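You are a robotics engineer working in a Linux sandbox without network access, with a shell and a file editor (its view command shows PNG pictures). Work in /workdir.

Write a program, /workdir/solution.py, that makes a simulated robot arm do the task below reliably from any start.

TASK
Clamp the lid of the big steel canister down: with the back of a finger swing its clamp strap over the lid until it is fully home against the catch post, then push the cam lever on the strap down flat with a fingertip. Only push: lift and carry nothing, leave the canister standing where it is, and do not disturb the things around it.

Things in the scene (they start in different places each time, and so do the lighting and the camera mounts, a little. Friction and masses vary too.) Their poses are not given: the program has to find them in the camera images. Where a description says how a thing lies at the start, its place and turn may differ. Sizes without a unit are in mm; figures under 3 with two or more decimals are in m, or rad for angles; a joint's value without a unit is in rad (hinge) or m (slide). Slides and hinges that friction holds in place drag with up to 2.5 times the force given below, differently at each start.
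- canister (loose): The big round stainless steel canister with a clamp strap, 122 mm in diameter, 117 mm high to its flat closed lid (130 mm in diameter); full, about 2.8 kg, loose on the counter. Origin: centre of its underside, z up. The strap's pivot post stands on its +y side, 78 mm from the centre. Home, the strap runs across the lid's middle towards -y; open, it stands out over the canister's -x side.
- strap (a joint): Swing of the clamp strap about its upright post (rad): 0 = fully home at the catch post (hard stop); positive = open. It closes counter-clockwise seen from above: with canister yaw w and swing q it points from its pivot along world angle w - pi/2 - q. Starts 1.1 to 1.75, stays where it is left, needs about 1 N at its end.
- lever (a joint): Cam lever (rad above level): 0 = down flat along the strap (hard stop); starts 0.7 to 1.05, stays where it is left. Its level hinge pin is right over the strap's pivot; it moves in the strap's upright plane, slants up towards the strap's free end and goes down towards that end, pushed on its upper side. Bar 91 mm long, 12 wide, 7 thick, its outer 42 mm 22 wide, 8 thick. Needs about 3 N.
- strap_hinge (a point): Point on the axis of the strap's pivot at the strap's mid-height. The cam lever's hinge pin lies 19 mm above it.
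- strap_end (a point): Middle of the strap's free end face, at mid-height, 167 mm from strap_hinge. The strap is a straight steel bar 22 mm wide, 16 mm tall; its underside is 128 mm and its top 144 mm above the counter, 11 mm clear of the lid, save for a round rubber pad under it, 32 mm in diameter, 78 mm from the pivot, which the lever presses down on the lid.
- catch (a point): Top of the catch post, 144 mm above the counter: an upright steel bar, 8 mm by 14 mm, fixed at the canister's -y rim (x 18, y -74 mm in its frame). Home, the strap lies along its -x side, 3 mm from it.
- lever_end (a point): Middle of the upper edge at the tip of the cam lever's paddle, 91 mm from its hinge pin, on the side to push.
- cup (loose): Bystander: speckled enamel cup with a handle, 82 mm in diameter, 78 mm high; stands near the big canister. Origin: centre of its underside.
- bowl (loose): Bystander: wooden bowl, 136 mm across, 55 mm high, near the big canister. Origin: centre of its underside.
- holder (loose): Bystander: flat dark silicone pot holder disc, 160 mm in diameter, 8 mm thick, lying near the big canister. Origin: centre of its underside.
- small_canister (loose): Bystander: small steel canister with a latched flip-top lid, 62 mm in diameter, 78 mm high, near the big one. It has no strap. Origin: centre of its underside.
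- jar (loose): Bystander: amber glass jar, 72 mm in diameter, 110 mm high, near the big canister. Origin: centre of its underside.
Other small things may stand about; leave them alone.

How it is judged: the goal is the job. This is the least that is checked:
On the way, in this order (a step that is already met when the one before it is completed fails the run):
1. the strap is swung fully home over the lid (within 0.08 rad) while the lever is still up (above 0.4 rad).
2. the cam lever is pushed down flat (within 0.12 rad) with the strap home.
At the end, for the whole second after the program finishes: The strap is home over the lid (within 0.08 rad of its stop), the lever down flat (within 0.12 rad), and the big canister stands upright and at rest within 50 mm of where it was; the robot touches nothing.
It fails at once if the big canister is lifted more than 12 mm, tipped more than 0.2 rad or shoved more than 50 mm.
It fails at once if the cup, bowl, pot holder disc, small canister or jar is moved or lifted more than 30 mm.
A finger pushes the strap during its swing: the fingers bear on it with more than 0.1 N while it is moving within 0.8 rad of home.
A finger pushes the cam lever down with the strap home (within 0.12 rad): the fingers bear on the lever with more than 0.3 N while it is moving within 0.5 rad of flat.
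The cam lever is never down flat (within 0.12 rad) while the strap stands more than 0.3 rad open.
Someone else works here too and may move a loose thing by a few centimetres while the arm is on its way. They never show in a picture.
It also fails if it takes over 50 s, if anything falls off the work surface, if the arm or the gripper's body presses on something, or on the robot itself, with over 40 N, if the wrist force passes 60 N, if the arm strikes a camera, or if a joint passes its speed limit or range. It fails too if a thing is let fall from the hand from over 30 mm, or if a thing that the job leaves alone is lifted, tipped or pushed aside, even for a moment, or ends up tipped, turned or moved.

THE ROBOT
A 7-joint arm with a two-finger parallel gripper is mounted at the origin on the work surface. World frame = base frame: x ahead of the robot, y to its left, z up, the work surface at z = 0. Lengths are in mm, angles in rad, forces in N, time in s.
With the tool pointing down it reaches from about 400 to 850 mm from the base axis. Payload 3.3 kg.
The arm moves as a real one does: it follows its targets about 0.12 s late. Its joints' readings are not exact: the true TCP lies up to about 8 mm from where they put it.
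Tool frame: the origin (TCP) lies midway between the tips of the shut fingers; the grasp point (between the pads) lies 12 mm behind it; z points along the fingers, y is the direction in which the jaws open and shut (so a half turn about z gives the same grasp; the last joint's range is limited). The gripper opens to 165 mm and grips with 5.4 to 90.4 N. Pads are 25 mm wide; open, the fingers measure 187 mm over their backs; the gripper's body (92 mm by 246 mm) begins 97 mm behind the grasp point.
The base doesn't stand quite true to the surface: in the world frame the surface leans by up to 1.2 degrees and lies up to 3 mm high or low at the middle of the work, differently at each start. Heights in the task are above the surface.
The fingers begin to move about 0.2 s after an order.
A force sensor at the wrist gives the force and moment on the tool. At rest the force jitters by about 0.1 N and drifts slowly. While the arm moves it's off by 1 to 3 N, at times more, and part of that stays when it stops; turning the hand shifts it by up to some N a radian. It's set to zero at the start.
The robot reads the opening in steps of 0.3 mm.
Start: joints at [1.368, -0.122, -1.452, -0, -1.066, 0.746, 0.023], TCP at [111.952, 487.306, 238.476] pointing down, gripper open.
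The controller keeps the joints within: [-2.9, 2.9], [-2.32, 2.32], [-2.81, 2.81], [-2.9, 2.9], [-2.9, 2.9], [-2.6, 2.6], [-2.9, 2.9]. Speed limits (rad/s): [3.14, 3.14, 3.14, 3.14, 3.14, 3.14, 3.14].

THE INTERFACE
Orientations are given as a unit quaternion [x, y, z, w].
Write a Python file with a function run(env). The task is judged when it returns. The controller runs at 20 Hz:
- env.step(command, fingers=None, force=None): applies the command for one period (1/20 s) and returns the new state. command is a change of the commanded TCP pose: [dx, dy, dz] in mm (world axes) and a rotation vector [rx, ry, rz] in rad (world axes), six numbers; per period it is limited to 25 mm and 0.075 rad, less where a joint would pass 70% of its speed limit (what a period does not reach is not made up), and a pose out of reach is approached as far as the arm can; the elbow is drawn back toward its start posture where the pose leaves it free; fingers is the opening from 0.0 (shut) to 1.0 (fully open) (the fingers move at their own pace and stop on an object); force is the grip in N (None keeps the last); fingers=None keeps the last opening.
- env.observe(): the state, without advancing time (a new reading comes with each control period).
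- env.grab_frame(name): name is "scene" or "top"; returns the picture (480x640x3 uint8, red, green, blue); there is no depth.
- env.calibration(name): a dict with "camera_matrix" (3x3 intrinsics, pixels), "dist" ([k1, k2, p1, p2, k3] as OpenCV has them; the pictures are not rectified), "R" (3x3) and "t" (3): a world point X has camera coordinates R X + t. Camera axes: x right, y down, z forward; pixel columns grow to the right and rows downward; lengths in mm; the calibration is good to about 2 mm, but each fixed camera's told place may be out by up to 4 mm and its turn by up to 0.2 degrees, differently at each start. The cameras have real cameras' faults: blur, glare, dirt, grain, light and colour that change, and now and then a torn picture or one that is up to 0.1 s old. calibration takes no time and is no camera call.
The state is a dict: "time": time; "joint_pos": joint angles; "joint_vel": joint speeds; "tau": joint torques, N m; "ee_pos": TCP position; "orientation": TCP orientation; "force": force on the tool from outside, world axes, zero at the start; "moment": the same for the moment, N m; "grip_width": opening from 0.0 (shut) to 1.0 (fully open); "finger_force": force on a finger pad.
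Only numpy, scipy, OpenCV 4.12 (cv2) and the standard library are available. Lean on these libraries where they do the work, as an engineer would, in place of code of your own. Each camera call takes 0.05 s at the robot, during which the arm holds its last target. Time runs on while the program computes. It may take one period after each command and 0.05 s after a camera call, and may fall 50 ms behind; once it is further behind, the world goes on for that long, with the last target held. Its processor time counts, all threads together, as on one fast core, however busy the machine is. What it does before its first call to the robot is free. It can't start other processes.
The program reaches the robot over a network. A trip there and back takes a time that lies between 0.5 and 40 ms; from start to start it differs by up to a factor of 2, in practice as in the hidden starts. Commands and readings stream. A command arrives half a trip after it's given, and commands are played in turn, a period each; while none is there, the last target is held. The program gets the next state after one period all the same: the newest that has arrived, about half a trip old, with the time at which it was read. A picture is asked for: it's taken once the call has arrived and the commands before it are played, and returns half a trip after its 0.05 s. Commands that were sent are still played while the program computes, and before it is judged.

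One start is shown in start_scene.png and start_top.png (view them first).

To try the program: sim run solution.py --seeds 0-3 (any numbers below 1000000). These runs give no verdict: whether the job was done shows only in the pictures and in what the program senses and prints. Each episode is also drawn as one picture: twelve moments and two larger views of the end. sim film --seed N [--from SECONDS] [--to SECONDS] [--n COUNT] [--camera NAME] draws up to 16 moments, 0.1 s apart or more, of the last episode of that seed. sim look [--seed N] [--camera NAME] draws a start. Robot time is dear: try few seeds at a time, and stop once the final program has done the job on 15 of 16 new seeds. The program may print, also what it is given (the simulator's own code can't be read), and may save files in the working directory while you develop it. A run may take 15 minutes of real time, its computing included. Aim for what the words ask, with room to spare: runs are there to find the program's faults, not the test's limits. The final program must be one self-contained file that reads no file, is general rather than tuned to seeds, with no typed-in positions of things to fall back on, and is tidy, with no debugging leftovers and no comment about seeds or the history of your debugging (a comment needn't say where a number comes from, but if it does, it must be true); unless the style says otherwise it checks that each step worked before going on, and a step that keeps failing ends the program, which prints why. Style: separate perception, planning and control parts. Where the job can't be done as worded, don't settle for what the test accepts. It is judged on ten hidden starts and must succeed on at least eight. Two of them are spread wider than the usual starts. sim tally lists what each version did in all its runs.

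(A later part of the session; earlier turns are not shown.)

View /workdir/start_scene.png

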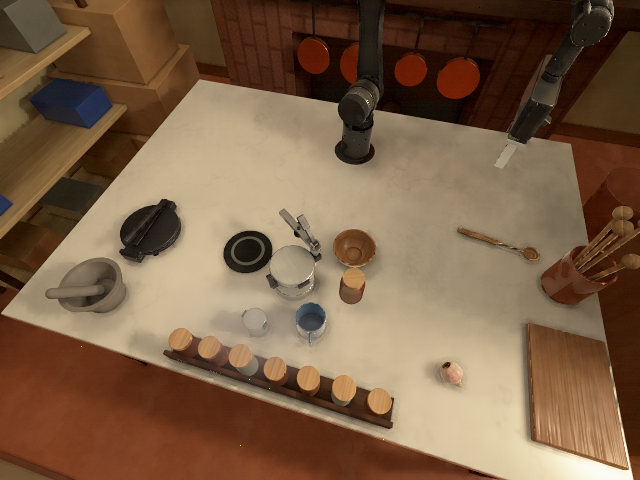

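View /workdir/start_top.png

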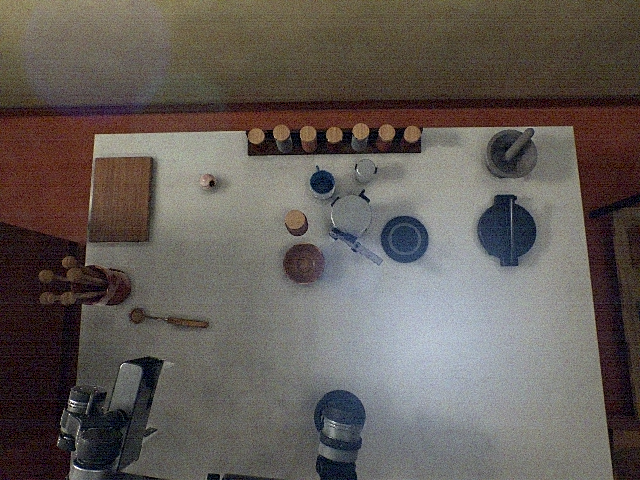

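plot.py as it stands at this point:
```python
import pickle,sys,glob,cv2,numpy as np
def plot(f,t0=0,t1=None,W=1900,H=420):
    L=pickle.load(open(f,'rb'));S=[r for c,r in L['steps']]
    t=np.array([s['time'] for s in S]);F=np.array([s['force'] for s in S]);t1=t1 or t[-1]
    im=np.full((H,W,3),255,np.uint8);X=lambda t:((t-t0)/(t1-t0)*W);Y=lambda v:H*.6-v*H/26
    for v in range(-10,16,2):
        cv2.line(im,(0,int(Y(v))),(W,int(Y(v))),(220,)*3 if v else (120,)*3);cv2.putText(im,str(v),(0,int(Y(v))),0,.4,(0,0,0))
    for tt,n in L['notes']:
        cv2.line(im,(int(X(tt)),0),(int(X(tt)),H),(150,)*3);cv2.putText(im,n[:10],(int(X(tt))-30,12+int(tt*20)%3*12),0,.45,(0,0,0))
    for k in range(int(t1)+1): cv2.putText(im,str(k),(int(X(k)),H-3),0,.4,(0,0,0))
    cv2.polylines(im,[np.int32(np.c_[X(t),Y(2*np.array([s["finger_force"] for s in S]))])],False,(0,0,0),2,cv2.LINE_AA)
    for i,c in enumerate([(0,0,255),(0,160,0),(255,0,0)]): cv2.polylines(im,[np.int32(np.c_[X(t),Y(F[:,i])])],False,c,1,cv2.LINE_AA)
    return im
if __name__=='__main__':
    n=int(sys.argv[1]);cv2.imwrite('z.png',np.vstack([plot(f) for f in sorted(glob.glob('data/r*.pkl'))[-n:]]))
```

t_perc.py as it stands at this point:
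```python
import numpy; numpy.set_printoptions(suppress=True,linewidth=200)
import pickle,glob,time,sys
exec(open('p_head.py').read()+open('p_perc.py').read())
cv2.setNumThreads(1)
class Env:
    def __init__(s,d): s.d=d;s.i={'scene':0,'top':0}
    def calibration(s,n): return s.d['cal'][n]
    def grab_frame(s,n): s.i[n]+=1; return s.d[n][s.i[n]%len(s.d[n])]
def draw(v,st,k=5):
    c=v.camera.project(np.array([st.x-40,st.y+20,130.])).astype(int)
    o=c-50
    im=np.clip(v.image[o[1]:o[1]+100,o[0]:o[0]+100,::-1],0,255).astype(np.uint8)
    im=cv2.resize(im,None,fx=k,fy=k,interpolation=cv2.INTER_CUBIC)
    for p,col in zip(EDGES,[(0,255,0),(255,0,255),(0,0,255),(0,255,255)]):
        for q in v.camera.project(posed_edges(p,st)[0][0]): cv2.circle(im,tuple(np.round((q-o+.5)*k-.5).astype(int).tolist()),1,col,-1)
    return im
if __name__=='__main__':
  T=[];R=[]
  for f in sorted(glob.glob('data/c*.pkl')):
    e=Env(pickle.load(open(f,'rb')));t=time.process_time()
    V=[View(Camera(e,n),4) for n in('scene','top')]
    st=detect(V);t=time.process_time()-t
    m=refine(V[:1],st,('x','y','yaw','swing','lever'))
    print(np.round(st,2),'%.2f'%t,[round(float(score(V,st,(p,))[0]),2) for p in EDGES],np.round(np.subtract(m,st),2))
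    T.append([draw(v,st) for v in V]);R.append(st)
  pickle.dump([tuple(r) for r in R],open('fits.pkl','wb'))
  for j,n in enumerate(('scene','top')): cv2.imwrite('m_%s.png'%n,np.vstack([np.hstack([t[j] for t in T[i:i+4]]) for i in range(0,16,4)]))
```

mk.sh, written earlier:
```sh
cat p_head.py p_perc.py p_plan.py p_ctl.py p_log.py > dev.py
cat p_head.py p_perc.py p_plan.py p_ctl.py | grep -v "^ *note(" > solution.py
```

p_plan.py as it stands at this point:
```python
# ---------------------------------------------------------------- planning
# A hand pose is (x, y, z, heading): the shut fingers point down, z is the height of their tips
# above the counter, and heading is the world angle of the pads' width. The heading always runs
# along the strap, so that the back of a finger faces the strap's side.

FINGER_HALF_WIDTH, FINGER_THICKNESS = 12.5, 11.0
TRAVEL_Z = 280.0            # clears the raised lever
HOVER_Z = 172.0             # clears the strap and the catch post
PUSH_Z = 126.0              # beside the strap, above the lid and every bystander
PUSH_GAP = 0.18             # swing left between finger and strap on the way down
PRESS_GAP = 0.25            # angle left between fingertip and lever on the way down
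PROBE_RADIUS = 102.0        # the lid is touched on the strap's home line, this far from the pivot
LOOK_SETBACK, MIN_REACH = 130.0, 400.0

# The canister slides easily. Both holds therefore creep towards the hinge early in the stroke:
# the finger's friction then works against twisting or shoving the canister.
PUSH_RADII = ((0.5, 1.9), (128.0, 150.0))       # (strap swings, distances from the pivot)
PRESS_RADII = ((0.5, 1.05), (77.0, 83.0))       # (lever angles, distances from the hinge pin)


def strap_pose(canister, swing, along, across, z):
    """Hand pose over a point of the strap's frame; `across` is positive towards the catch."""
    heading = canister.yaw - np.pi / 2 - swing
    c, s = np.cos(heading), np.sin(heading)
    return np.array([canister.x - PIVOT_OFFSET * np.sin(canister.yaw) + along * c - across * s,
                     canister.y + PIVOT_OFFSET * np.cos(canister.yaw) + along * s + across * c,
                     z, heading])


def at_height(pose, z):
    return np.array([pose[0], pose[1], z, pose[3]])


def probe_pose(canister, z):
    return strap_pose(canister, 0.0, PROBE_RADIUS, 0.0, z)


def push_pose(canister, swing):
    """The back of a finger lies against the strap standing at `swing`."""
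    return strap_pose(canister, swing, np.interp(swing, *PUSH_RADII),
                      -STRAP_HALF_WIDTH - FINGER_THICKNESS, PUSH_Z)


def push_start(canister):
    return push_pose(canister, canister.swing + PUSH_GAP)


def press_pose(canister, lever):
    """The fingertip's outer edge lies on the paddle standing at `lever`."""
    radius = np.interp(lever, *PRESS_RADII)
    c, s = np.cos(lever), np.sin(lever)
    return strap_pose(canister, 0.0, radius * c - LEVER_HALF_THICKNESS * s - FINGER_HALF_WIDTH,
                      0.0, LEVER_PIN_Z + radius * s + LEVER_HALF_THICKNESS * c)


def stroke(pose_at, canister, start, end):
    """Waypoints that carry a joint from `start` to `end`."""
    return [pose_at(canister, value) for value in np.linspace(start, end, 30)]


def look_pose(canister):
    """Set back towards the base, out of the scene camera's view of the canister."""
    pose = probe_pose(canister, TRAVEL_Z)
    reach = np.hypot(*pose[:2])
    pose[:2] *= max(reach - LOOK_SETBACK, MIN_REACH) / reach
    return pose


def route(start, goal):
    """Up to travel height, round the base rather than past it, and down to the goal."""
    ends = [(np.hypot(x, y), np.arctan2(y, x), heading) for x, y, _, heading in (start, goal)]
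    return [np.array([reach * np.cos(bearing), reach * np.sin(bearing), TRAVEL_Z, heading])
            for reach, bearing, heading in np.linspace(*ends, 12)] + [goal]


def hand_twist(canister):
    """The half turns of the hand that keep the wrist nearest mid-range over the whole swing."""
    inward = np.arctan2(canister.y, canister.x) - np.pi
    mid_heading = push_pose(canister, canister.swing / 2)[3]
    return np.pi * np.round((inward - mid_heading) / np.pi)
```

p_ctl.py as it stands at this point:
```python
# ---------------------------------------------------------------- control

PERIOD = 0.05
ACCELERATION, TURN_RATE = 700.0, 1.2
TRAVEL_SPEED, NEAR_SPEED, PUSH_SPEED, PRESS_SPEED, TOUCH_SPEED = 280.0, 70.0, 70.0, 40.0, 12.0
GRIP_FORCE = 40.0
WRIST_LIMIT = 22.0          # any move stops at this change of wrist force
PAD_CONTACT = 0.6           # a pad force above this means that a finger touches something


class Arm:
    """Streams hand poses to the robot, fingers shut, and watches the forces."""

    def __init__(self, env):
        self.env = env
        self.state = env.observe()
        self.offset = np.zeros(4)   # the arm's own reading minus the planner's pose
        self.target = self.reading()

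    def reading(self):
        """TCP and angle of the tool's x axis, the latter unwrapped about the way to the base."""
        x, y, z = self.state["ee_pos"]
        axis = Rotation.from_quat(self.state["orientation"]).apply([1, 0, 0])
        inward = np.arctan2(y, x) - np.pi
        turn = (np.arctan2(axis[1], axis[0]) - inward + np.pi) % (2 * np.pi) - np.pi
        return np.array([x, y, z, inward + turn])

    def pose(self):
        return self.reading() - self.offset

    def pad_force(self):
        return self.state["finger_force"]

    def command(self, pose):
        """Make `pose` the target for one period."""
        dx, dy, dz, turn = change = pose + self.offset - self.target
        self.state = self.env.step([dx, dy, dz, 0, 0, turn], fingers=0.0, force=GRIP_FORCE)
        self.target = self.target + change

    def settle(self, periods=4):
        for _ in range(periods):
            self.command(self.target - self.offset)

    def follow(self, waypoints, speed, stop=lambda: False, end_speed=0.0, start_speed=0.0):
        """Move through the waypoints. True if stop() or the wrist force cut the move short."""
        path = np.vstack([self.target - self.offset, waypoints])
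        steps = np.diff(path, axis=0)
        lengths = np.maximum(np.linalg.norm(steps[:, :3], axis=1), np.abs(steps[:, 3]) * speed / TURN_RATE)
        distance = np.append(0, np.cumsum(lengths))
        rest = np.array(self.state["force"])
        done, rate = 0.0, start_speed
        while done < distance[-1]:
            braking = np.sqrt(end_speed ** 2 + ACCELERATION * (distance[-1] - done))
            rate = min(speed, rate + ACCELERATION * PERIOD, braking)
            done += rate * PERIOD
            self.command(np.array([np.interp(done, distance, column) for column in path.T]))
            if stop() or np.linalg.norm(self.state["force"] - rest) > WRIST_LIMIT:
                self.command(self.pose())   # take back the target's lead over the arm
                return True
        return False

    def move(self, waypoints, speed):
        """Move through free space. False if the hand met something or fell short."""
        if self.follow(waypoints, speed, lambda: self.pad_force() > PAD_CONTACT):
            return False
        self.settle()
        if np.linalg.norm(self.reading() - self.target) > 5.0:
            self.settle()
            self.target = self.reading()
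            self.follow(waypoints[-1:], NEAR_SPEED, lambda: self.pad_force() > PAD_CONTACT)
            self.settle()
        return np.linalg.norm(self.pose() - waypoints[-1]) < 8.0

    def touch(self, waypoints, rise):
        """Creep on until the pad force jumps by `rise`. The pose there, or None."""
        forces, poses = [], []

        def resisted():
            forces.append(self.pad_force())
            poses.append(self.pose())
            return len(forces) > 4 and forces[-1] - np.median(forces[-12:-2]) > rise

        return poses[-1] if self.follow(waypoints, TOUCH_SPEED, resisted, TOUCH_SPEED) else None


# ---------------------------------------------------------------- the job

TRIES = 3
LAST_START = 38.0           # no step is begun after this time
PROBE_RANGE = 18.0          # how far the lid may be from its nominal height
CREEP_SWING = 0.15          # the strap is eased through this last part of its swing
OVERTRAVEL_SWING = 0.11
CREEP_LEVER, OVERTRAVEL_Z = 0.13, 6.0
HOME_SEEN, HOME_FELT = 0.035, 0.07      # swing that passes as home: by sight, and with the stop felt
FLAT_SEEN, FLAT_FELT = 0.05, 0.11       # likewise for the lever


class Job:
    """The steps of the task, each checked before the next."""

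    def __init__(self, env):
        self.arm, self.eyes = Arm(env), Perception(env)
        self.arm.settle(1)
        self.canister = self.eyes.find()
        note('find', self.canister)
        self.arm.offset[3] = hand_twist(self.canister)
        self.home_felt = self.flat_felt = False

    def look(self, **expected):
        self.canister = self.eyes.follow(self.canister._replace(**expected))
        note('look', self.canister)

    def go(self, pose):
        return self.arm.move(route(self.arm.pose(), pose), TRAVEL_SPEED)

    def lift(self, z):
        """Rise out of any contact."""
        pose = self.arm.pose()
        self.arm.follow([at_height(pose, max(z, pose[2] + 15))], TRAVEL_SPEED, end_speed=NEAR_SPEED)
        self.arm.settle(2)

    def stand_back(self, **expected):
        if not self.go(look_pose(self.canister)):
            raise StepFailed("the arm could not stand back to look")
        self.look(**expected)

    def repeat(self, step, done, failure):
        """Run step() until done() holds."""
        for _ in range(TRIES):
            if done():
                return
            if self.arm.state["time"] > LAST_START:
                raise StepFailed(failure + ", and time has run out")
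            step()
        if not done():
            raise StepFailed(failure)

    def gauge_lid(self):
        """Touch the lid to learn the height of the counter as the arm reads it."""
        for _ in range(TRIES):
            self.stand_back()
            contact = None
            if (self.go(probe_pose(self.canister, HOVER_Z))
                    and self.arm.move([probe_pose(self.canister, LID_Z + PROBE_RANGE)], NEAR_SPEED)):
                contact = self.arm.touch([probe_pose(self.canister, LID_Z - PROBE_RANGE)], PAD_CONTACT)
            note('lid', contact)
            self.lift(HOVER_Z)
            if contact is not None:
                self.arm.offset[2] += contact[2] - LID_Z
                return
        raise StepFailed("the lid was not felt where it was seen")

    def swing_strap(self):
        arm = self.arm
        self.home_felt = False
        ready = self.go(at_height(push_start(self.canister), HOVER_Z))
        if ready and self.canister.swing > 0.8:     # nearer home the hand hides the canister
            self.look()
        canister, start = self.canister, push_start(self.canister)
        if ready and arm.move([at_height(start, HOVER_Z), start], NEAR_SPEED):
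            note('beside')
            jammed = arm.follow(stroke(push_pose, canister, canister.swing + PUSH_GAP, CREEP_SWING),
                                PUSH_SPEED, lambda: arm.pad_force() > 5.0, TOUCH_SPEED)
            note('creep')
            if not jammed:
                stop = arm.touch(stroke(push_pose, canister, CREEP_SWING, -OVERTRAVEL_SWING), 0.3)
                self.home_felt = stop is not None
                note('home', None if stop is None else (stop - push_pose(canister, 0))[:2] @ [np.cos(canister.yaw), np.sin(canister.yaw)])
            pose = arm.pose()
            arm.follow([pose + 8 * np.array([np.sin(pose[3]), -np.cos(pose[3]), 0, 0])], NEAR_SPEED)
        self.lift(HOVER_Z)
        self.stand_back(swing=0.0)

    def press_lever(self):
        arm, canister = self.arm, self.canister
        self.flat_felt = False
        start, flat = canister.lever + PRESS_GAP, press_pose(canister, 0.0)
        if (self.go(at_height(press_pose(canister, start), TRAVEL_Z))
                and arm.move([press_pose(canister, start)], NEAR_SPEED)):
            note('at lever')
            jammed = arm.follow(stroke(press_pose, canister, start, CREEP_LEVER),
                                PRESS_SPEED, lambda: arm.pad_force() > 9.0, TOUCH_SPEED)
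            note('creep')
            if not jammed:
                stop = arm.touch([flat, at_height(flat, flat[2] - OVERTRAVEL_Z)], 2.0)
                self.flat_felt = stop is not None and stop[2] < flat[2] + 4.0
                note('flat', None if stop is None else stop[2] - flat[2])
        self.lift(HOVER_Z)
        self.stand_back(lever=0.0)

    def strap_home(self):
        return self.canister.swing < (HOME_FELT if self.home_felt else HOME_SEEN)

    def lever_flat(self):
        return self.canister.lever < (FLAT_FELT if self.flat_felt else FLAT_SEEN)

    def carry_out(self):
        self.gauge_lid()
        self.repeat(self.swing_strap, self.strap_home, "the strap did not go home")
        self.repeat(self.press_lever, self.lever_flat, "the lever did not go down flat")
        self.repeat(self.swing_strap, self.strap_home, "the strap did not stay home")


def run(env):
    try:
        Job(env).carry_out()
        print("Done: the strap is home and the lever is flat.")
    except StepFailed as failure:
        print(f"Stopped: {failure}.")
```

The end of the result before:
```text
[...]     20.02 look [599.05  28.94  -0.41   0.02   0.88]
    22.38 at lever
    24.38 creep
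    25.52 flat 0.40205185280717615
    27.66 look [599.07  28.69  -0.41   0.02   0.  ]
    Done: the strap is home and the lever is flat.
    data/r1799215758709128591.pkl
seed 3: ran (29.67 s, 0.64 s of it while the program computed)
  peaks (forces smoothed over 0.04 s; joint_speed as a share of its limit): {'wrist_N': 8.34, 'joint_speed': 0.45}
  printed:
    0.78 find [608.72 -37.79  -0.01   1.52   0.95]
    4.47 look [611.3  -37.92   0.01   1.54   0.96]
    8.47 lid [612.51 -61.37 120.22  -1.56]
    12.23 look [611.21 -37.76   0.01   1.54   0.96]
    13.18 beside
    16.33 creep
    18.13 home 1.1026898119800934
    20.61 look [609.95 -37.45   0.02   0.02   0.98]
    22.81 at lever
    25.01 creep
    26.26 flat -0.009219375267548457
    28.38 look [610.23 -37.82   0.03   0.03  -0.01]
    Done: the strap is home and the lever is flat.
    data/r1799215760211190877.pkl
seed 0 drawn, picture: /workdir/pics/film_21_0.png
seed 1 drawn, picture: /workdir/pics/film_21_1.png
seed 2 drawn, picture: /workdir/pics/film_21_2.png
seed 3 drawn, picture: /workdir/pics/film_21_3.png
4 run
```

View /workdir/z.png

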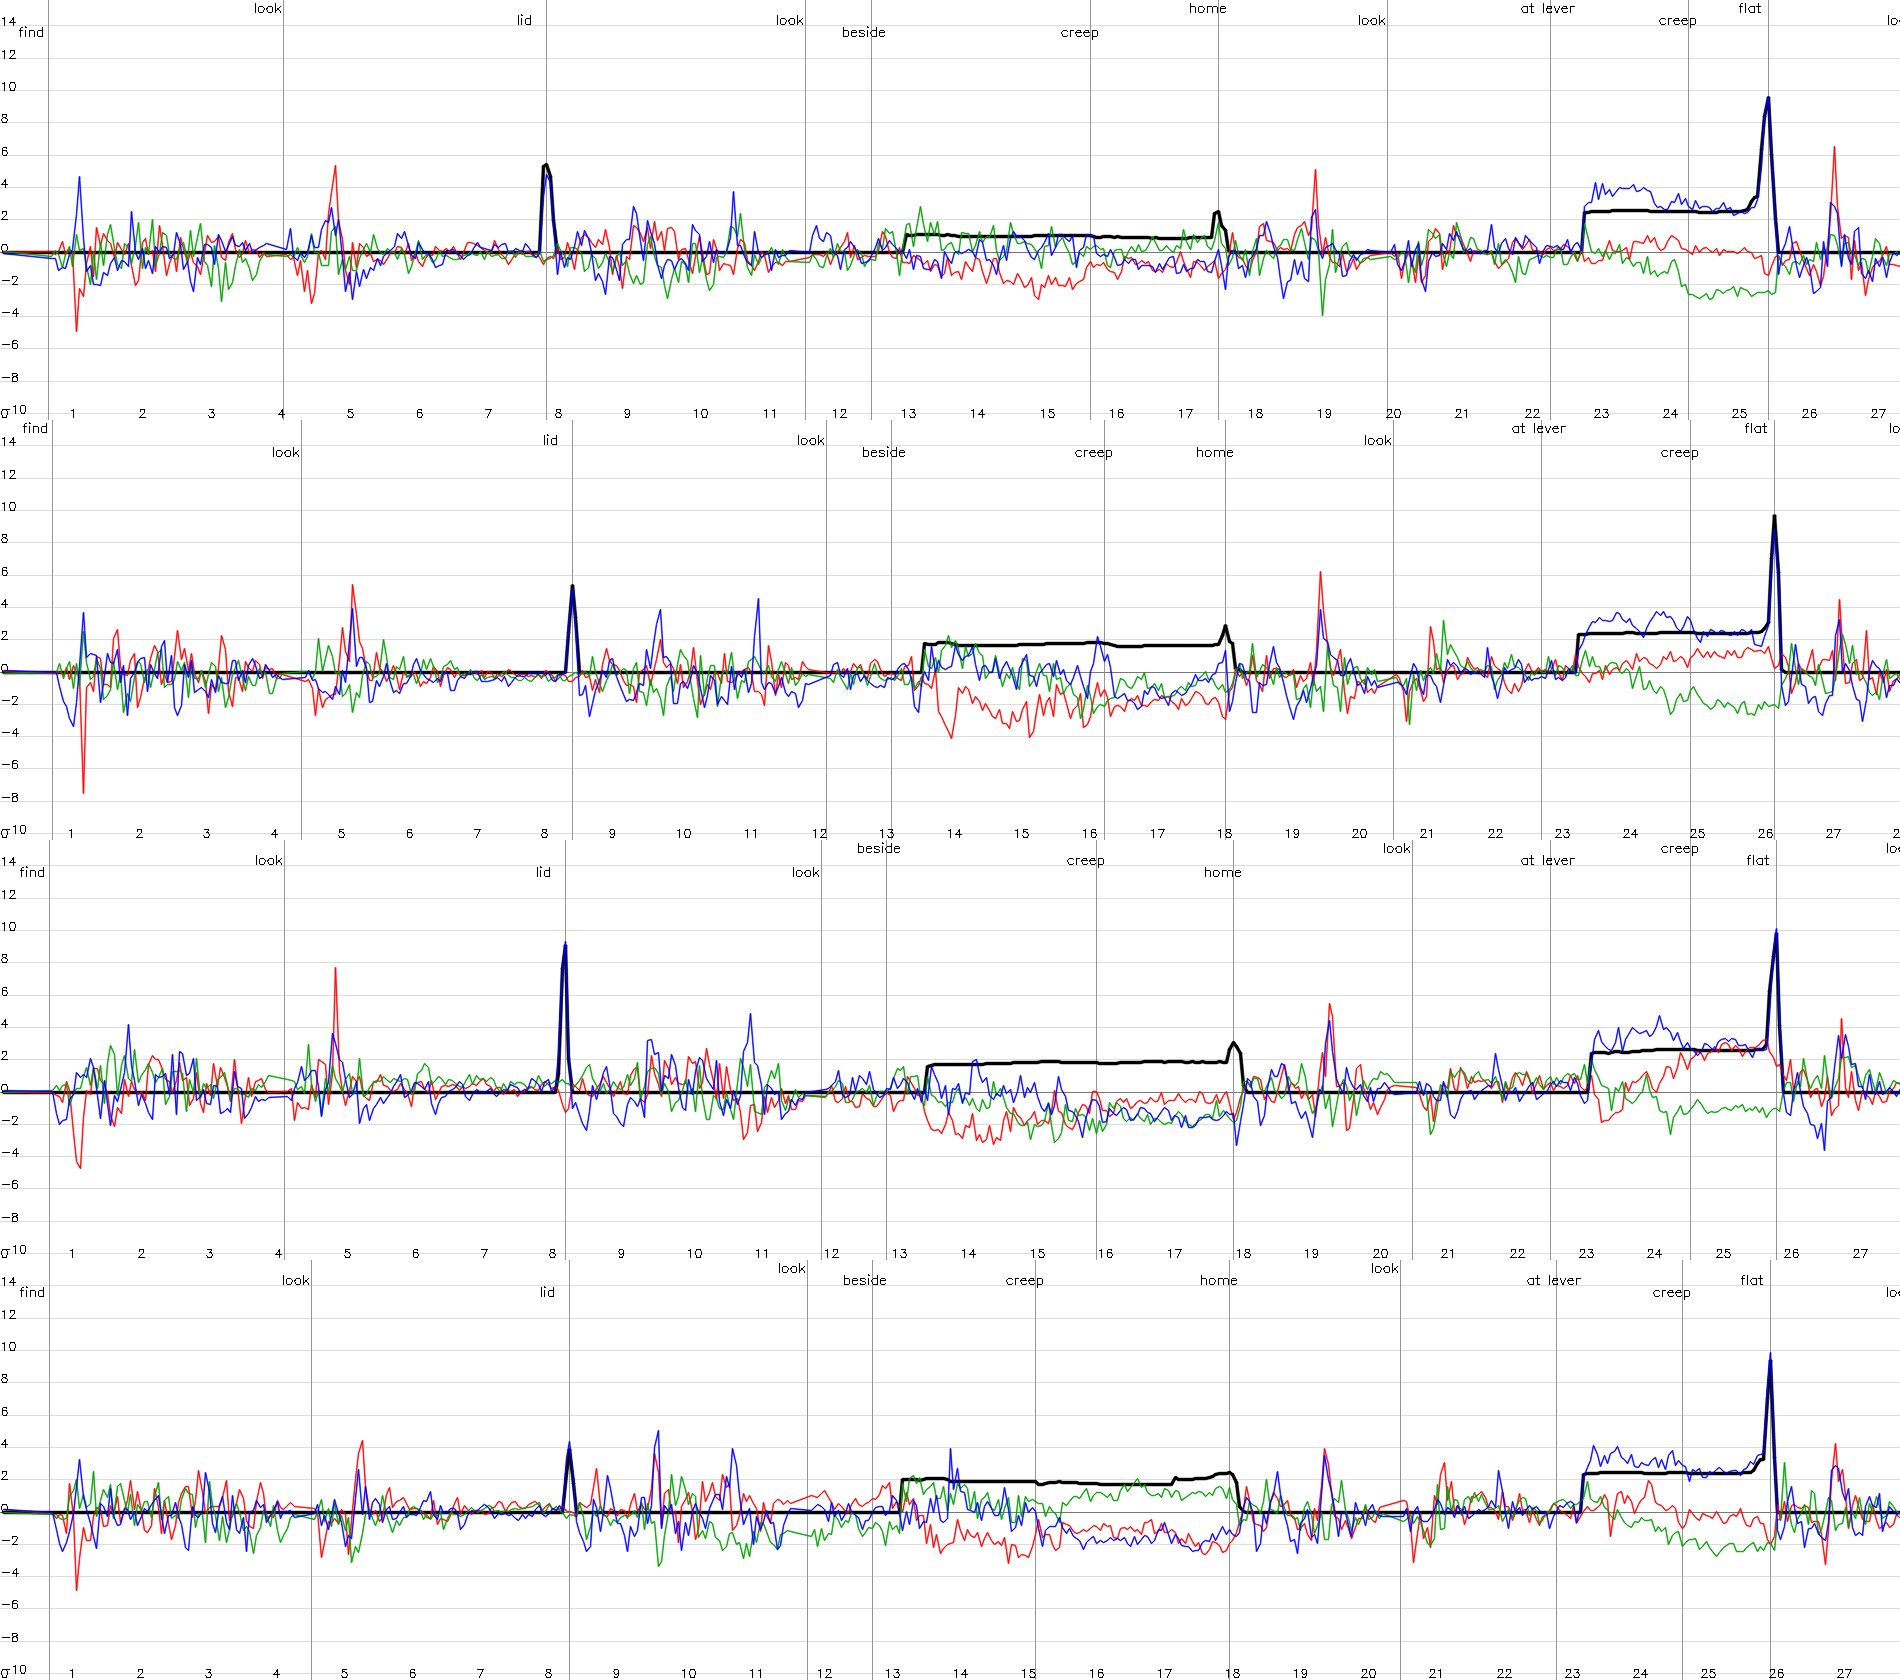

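```bash
cd /workdir; python3 - <<'E'
s=open('p_plan.py').read()
s=s.replace('''PUSH_Z = 126.0              # beside the strap, above the lid and every bystander
''','''PUSH_SKEW = 0.15            # turns the finger so that the inner edge of its back always bears
''')
s=s.replace('''# The canister slides easily. Both holds therefore creep towards the hinge early in the stroke:
# the finger's friction then works against twisting or shoving the canister.
PUSH_RADII = ((0.5, 1.9), (128.0, 150.0))       # (strap swings, distances from the pivot)
''','''# The canister slides easily, so the finger's friction is used to steady it: both holds creep
# towards the hinge early in the stroke, and the hold on the strap sinks late in it. The
# fingertips stay above the lid and every bystander throughout.
PUSH_RADII = ((0.5, 1.9), (128.0, 152.0))       # (strap swings, distances from the pivot)
PUSH_HEIGHTS = ((-0.12, 0.6), (123.5, 132.0))   # (strap swings, fingertip heights)
''')
s=s.replace('''    return strap_pose(canister, swing, np.interp(swing, *PUSH_RADII),
                      -STRAP_HALF_WIDTH - FINGER_THICKNESS, PUSH_Z)
''','''    across = STRAP_HALF_WIDTH + FINGER_THICKNESS + FINGER_HALF_WIDTH * np.sin(PUSH_SKEW)
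    pose = strap_pose(canister, swing, np.interp(swing, *PUSH_RADII), -across,
                      np.interp(swing, *PUSH_HEIGHTS))
    return pose - [0, 0, 0, PUSH_SKEW]
''')
s=s.replace("The heading always runs\n# along the strap,","The heading runs\n# along the strap,")
open('p_plan.py','w').write(s)
s=open('p_ctl.py').read()
a=s.index('    def touch(');b=s.index('# ---------------------------------------------------------------- the job')
s=s[:a]+'''    def touch(self, waypoints, rise, drag=0.0):
        """Creep on until the pad force rises above its recent level and `drag` by `rise`.

        Returns the pose there, or None.
        """
        forces, poses = [], []

        def resisted():
            forces.append(self.pad_force())
            poses.append(self.pose())
            return len(forces) > 4 and forces[-1] > max(np.median(forces[-16:-2]), drag) + rise

        return poses[-1] if self.follow(waypoints, TOUCH_SPEED, resisted, TOUCH_SPEED) else None


'''+s[b:]
s=s.replace(", start_speed=0.0):","):").replace("done, rate = 0.0, start_speed","done, rate = 0.0, 0.0")
s=s.replace('''                stop = arm.touch(stroke(push_pose, canister, CREEP_SWING, -OVERTRAVEL_SWING), 0.3)
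''','''                self.strap_drag = self.strap_drag or 0.9 * arm.pad_force()
                stop = arm.touch(stroke(push_pose, canister, CREEP_SWING, -OVERTRAVEL_SWING),
                                 STRAP_STOP_RISE, self.strap_drag)
''')
s=s.replace('''                stop = arm.touch([flat, at_height(flat, flat[2] - OVERTRAVEL_Z)], 2.0)
''','''                self.lever_drag = self.lever_drag or 0.9 * arm.pad_force()
                stop = arm.touch([flat, at_height(flat, flat[2] - OVERTRAVEL_Z)],
                                 LEVER_STOP_RISE, self.lever_drag)
''')
s=s.replace("self.flat_felt = False\n\n    def look","self.flat_felt = False\n        self.strap_drag = self.lever_drag = 0.0     # pad force needed to keep each joint moving\n\n    def look")
s=s.replace("0.035, 0.07      #","0.035, 0.055     #").replace("CREEP_LEVER, OVER","STRAP_STOP_RISE, LEVER_STOP_RISE = 0.1, 1.5     # rise of pad force that marks a hard stop\nSTRAP_JAM, LEVER_JAM = 5.0, 9.0                 # pad force that ends a stroke early\nCREEP_LEVER, OVER").replace("pad_force() > 5.0","pad_force() > STRAP_JAM").replace("pad_force() > 9.0","pad_force() > LEVER_JAM")
open('p_ctl.py','w').write(s)
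E
cat > go.sh <<'E'
sh mk.sh; sim run dev.py --seeds $1 > out_$1.txt; grep -v -e beside -e creep -e 'at lever' -e drawn out_$1.txt
python3 - out_$1.txt <<'P'
import sys,re,cv2,numpy as np
from plot import plot
fs=re.findall(r'data/r\d+.pkl',open(sys.argv[1]).read())
cv2.imwrite('z.png',np.vstack([plot(f,H=300) for f in fs]))
P
E
sh go.sh 0,7,8,10,15,11 2>&1 | tail -100
```

View /workdir/z.png

```text
seed 0: ran (28.64 s, 0.57 s of it while the program computed)
  peaks (forces smoothed over 0.04 s; joint_speed as a share of its limit): {'wrist_N': 7.83, 'joint_speed': 0.45}
  printed:
    0.72 find [ 618.65 -116.5    -0.62    1.18    0.91]
    4.58 look [ 617.5  -117.06   -0.61    1.19    0.97]
    8.38 lid [ 604.8  -136.21  122.45   -2.19]
    11.96 look [ 617.67 -116.85   -0.61    1.19    0.96]
    17.36 home 5.224564719901027
    19.81 look [ 618.75 -115.62   -0.6     0.02    0.79]
    25.21 flat 0.23451788742903545
    27.34 look [ 618.05 -116.38   -0.61    0.02    0.01]
    Done: the strap is home and the lever is flat.
    data/r1799215868413186319.pkl
seed 7: ran (26.56 s, 0.58 s of it while the program computed)
  peaks (forces smoothed over 0.04 s; joint_speed as a share of its limit): {'wrist_N': 8.14, 'joint_speed': 0.47}
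  printed:
    0.77 find [475.94 202.51  -0.39   1.11   0.71]
    3.49 look [476.67 202.81  -0.37   1.15   0.53]
    7.04 lid [469.1  180.94 124.47  -1.94]
    10.57 look [476.79 202.58  -0.37   1.14   0.54]
    15.62 home 2.025399304416157
    17.98 look [479.06 201.21  -0.35   0.04   0.72]
    23.18 flat 0.6291199122157707
    25.26 look [478.04 201.96  -0.32   0.05  -0.07]
    Done: the strap is home and the lever is flat.
    data/r1799215869610323259.pkl
seed 8: ran (27.85 s, 0.53 s of it while the program computed)
  peaks (forces smoothed over 0.04 s; joint_speed as a share of its limit): {'wrist_N': 7.8, 'joint_speed': 0.44}
  printed:
    0.69 find [628.25 239.78   0.1    1.16   0.77]
    3.69 look [630.73 239.46   0.12   1.19   0.77]
    7.64 lid [634.58 216.06 120.47  -1.46]
    11.23 look [630.89 239.45   0.12   1.19   0.77]
    16.48 home 3.6370799545798285
    18.95 look [632.11 239.35   0.16   0.02   0.76]
    24.40 flat -0.17329159485024093
    26.55 look [632.   239.16   0.16   0.03  -0.05]
    Done: the strap is home and the lever is flat.
    data/r1799215872103737332.pkl
seed 10: ran (29.92 s, 0.51 s of it while the program computed)
  peaks (forces smoothed over 0.04 s; joint_speed as a share of its limit): {'wrist_N': 9.82, 'joint_speed': 0.45}
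  printed:
    0.71 find [ 583.64 -183.55   -0.68    1.62    0.89]
    4.77 look [ 588.77 -182.24   -0.64    1.62    0.96]
    8.72 lid [ 576.24 -201.15  120.79   -2.22]
    12.68 look [ 589.72 -184.4    -0.68    1.58    0.88]
    18.88 home 3.971160045478554
    21.31 look [ 586.96 -184.13   -0.62    0.01    0.61]
    26.51 flat -0.18992773333911828
    28.62 look [ 586.99 -184.36   -0.62    0.01   -0.  ]
    Done: the strap is home and the lever is flat.
    data/r1799215876513672514.pkl
seed 15: ran (28.15 s, 0.54 s of it while the program computed)
  peaks (forces smoothed over 0.04 s; joint_speed as a share of its limit): {'wrist_N': 7.86, 'joint_speed': 0.47}
  printed:
    0.73 find [525.36 -19.77  -0.91   1.13   0.74]
    4.10 look [525.28 -18.97  -0.89   1.15   0.9 ]
    8.20 lid [507.65 -33.57 117.68  -2.46]
    11.75 look [525.35 -18.75  -0.89   1.14   0.87]
    17.15 home 5.056493208551356
    19.47 look [527.06 -18.88  -0.9    0.01   0.72]
    24.72 flat 0.44518099065106753
    26.85 look [526.96 -19.58  -0.9    0.01  -0.  ]
    Done: the strap is home and the lever is flat.
    data/r1799215904237986732.pkl
seed 11: ran (28.76 s, 0.55 s of it while the program computed)
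  peaks (forces smoothed over 0.04 s; joint_speed as a share of its limit): {'wrist_N': 7.9, 'joint_speed': 0.47}
  printed:
    0.71 find [546.5  107.5   -0.3    1.11   0.93]
    3.77 look [546.91 107.46  -0.3    1.12   0.87]
    7.82 lid [540.65  84.09 118.19  -1.87]
    11.37 look [546.77 107.41  -0.3    1.12   0.89]
    17.07 home 9.448010878696751
    19.52 look [547.29 106.55  -0.27   0.01   0.99]
    25.27 flat -0.25356239573059725
    27.46 look [547.11 105.84  -0.26   0.02  -0.03]
    Done: the strap is home and the lever is flat.
    data/r1799215904213908180.pkl
6 run
```

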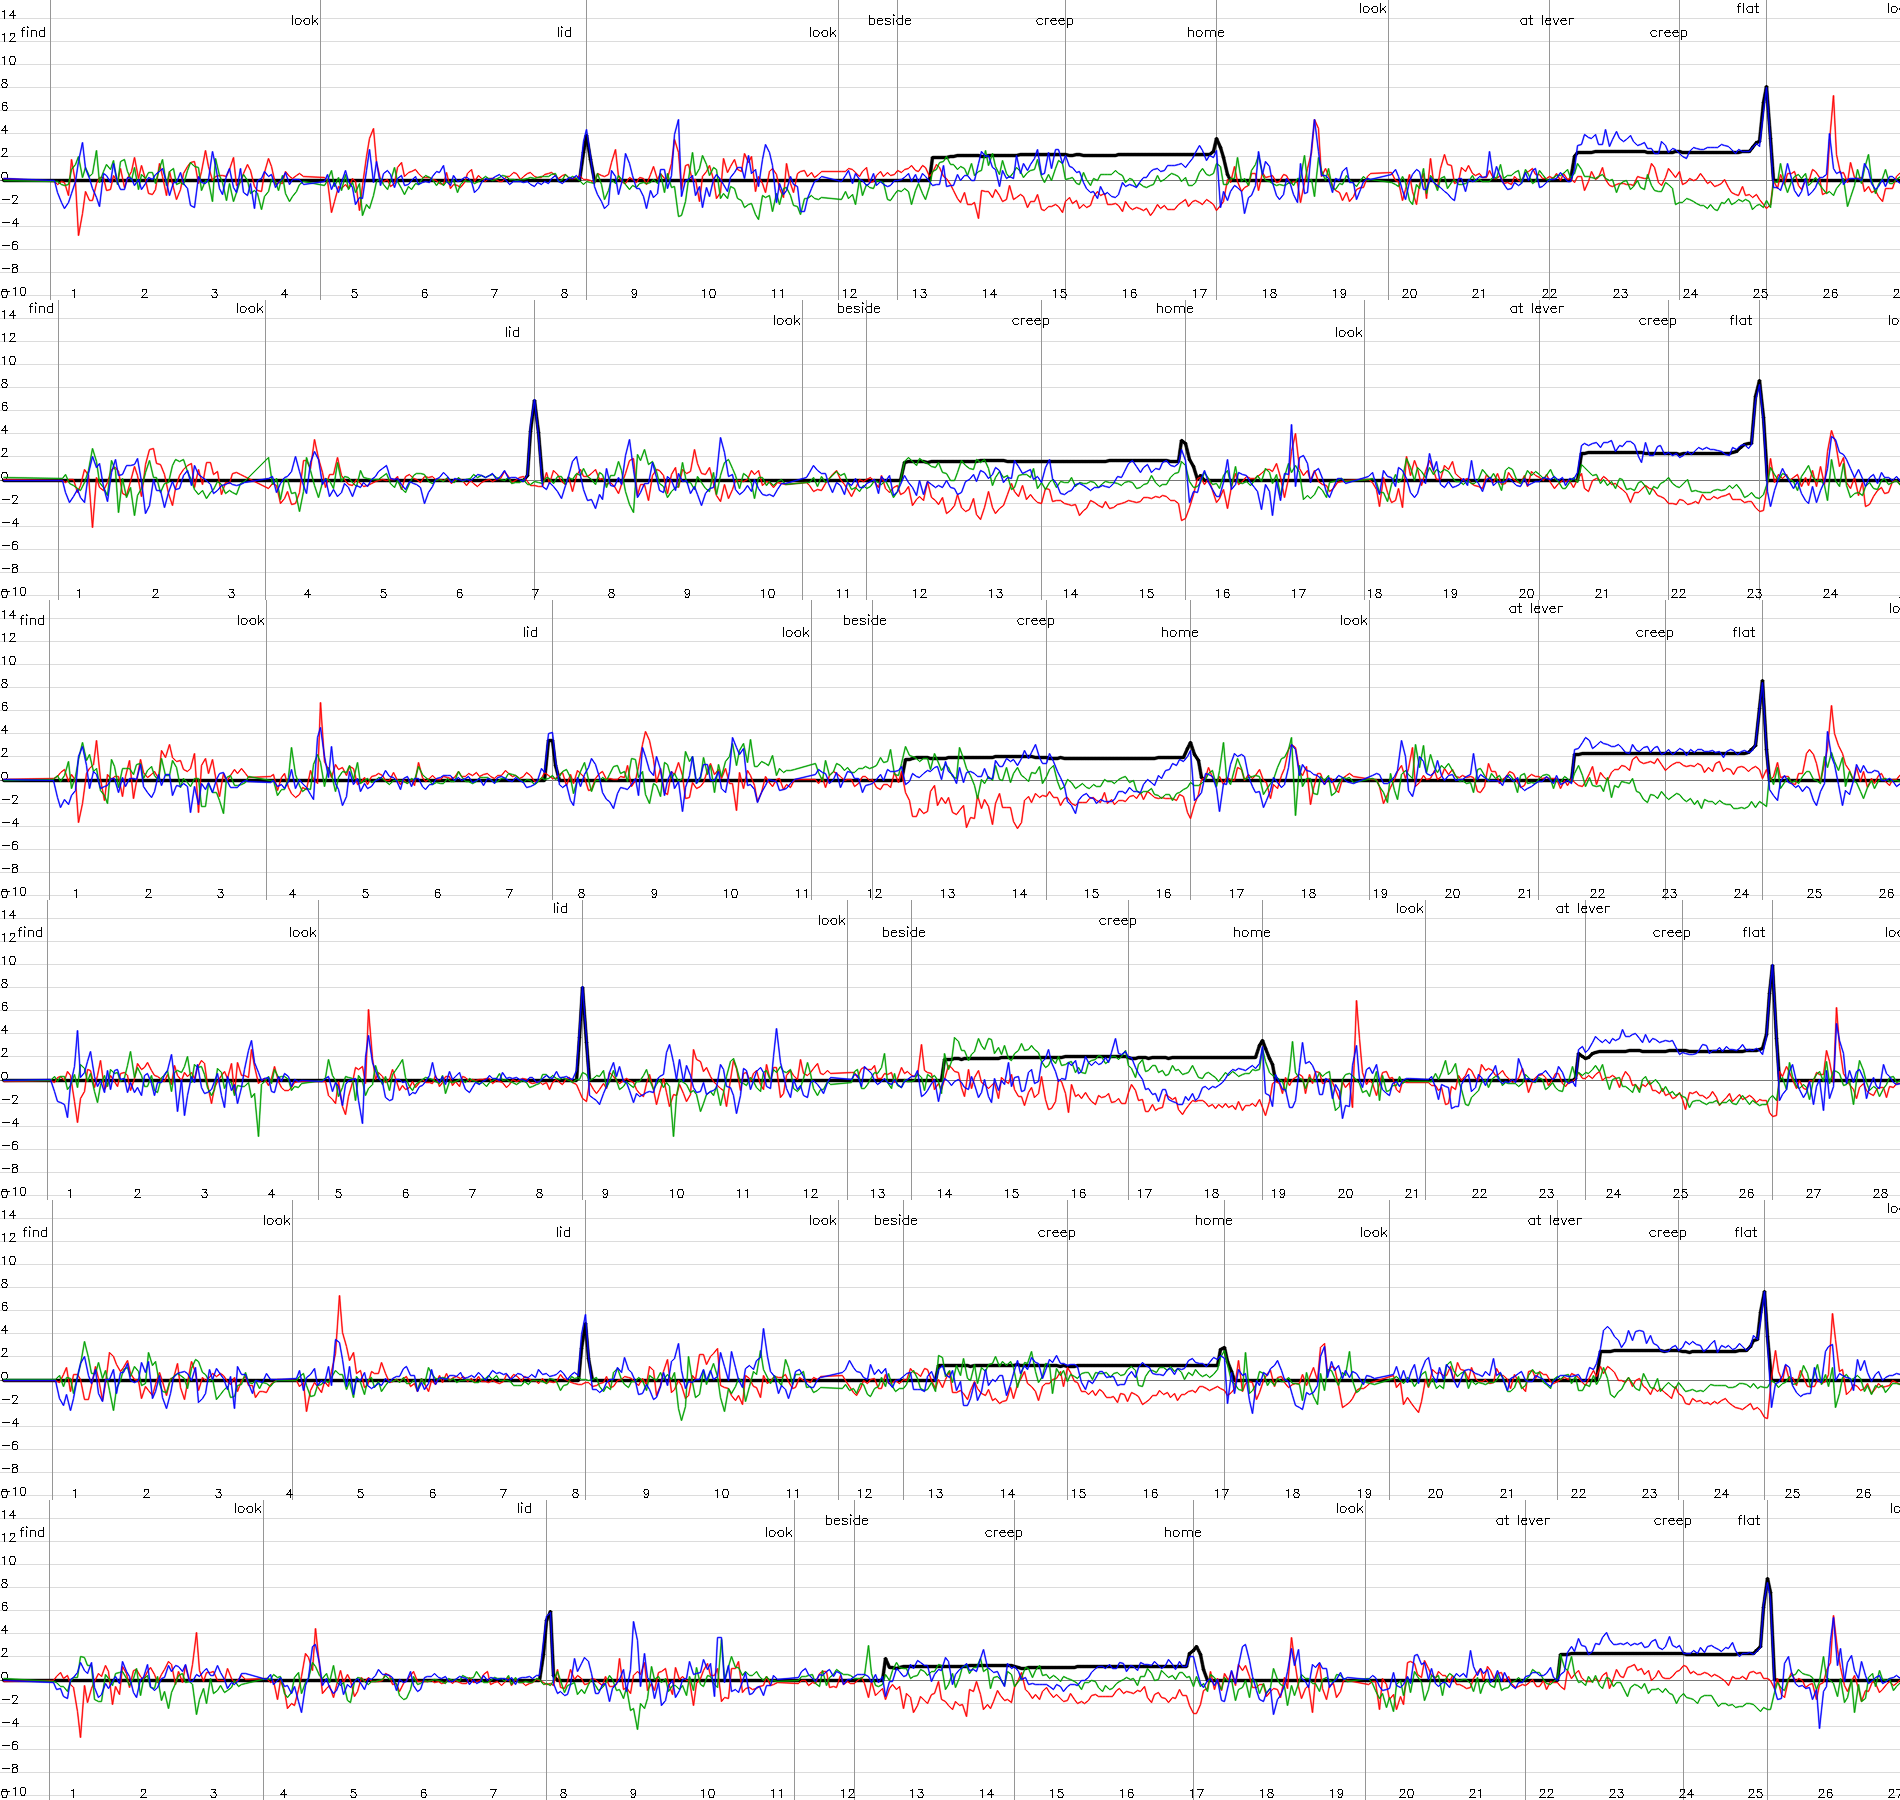

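```bash
cd /workdir; cat > replay.py <<'E'
import re,sys
from t_perc import *
class E2:
    def __init__(s,L): s.L=L;s.i=0
    def calibration(s,n): return s.L['cal'][n]
    def grab_frame(s,n): s.i+=1; assert s.L['frames'][s.i-1][1]==n; return s.L['frames'][s.i-1][2]
fs=[f for a in sys.argv[1:] for f in re.findall(r'data/r\d+.pkl',open(a).read())]
rows=[];rng=np.random.default_rng(0)
for f in fs:
    L=pickle.load(open(f,'rb'));e=E2(L);P=Perception(e);c=P.find();row=[];print(f,np.round(c,2))
    for k,ex in enumerate([{},{},{'swing':0},{'lever':0}]):
        i=e.i;last=c._replace(**ex);c=P.follow(last);e.i=i;v=View(P.scene,3);row.append(draw(v,c,4))
        err=[]
        for j in range(3):
            a=rng.uniform(0,7);e.i=i
            d=P.follow(last._replace(x=last.x+45*np.cos(a),y=last.y+45*np.sin(a),yaw=last.yaw+rng.uniform(-.3,.3)));err.append(np.abs(np.subtract(d,c)))
        print('  ',np.round(c,3),'%.2f'%score([v],c)[0],np.round(np.max(err,0),2))
    rows.append(np.hstack(row))
cv2.imwrite('z.png',np.vstack(rows[:5]))
E
OMP_NUM_THREADS=1 python3 replay.py out_0,7*
```

View /workdir/z.png

```text
data/r1799215868413186319.pkl [ 618.65 -116.5    -0.62    1.18    0.91]
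   [ 617.503 -117.061   -0.615    1.195    0.965] 0.42 [0.14 0.5  0.   0.   0.  ]
   [ 617.668 -116.85    -0.613    1.192    0.964] 0.41 [0.15 0.18 0.   0.   0.  ]
   [ 618.748 -115.624   -0.605    0.021    0.789] 0.39 [0.71 0.25 0.   0.   0.  ]
   [ 618.046 -116.376   -0.61     0.015    0.014] 0.37 [0.17 0.04 0.   0.   0.  ]
data/r1799215869610323259.pkl [475.94 202.51  -0.39   1.11   0.71]
   [476.674 202.808  -0.365   1.147   0.527] 0.47 [0.08 0.16 0.   0.   0.02]
   [476.791 202.583  -0.371   1.142   0.541] 0.45 [0.05 0.17 0.   0.   0.04]
   [479.056 201.213  -0.348   0.044   0.716] 0.37 [103.63  11.61   0.26   0.92   0.9 ]
   [478.045 201.959  -0.32    0.051  -0.074] 0.40 [103.41  13.14   0.31   0.66   0.23]
data/r1799215872103737332.pkl [628.25 239.78   0.1    1.16   0.77]
   [630.732 239.457   0.117   1.19    0.765] 0.50 [0.2  0.06 0.   0.   0.01]
   [630.888 239.449   0.119   1.189   0.771] 0.51 [0.07 0.08 0.   0.   0.02]
   [632.112 239.35    0.162   0.025   0.758] 0.40 [0.21 0.1  0.   0.   0.  ]
   [632.004 239.159   0.16    0.026  -0.052] 0.39 [0.99 0.27 0.02 0.01 0.02]
data/r1799215876513672514.pkl [ 583.64 -183.55   -0.68    1.62    0.89]
   [ 588.769 -182.242   -0.644    1.624    0.962] 0.44 [1.11 0.8  0.   0.01 0.03]
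   [ 589.72  -184.404   -0.681    1.582    0.884] 0.39 [0.64 0.11 0.   0.   0.01]
   [ 586.956 -184.131   -0.618    0.013    0.608] 0.41 [0.06 0.16 0.01 0.   0.04]
   [ 586.995 -184.365   -0.62     0.007   -0.001] 0.40 [0.37 0.28 0.   0.   0.01]
data/r1799215904237986732.pkl [525.36 -19.77  -0.91   1.13   0.74]
   [525.284 -18.967  -0.887   1.15    0.901] 0.40 [0.26 0.11 0.   0.01 0.02]
   [525.349 -18.749  -0.885   1.136   0.875] 0.42 [0.15 0.14 0.   0.   0.  ]
   [527.055 -18.881  -0.895   0.007   0.725] 0.35 [0.1  0.01 0.   0.   0.01]
   [526.96  -19.577  -0.905   0.01   -0.005] 0.40 [0.11 0.35 0.   0.   0.01]
data/r1799215904213908180.pkl [546.5  107.5   -0.3    1.11   0.93]
   [546.908 107.457  -0.3     1.118   0.873] 0.46 [0.74 1.12 0.03 0.03 0.64]
   [546.774 107.407  -0.297   1.12    0.888] 0.47 [0.87 0.86 0.02 0.03 0.69]
   [547.288 106.549  -0.271   0.01    0.986] 0.37 [0.38 0.3  0.   0.   0.  ]
   [547.11  105.837  -0.257   0.017  -0.028] 0.38 [0.04 0.17 0.   0.01 0.01]
```

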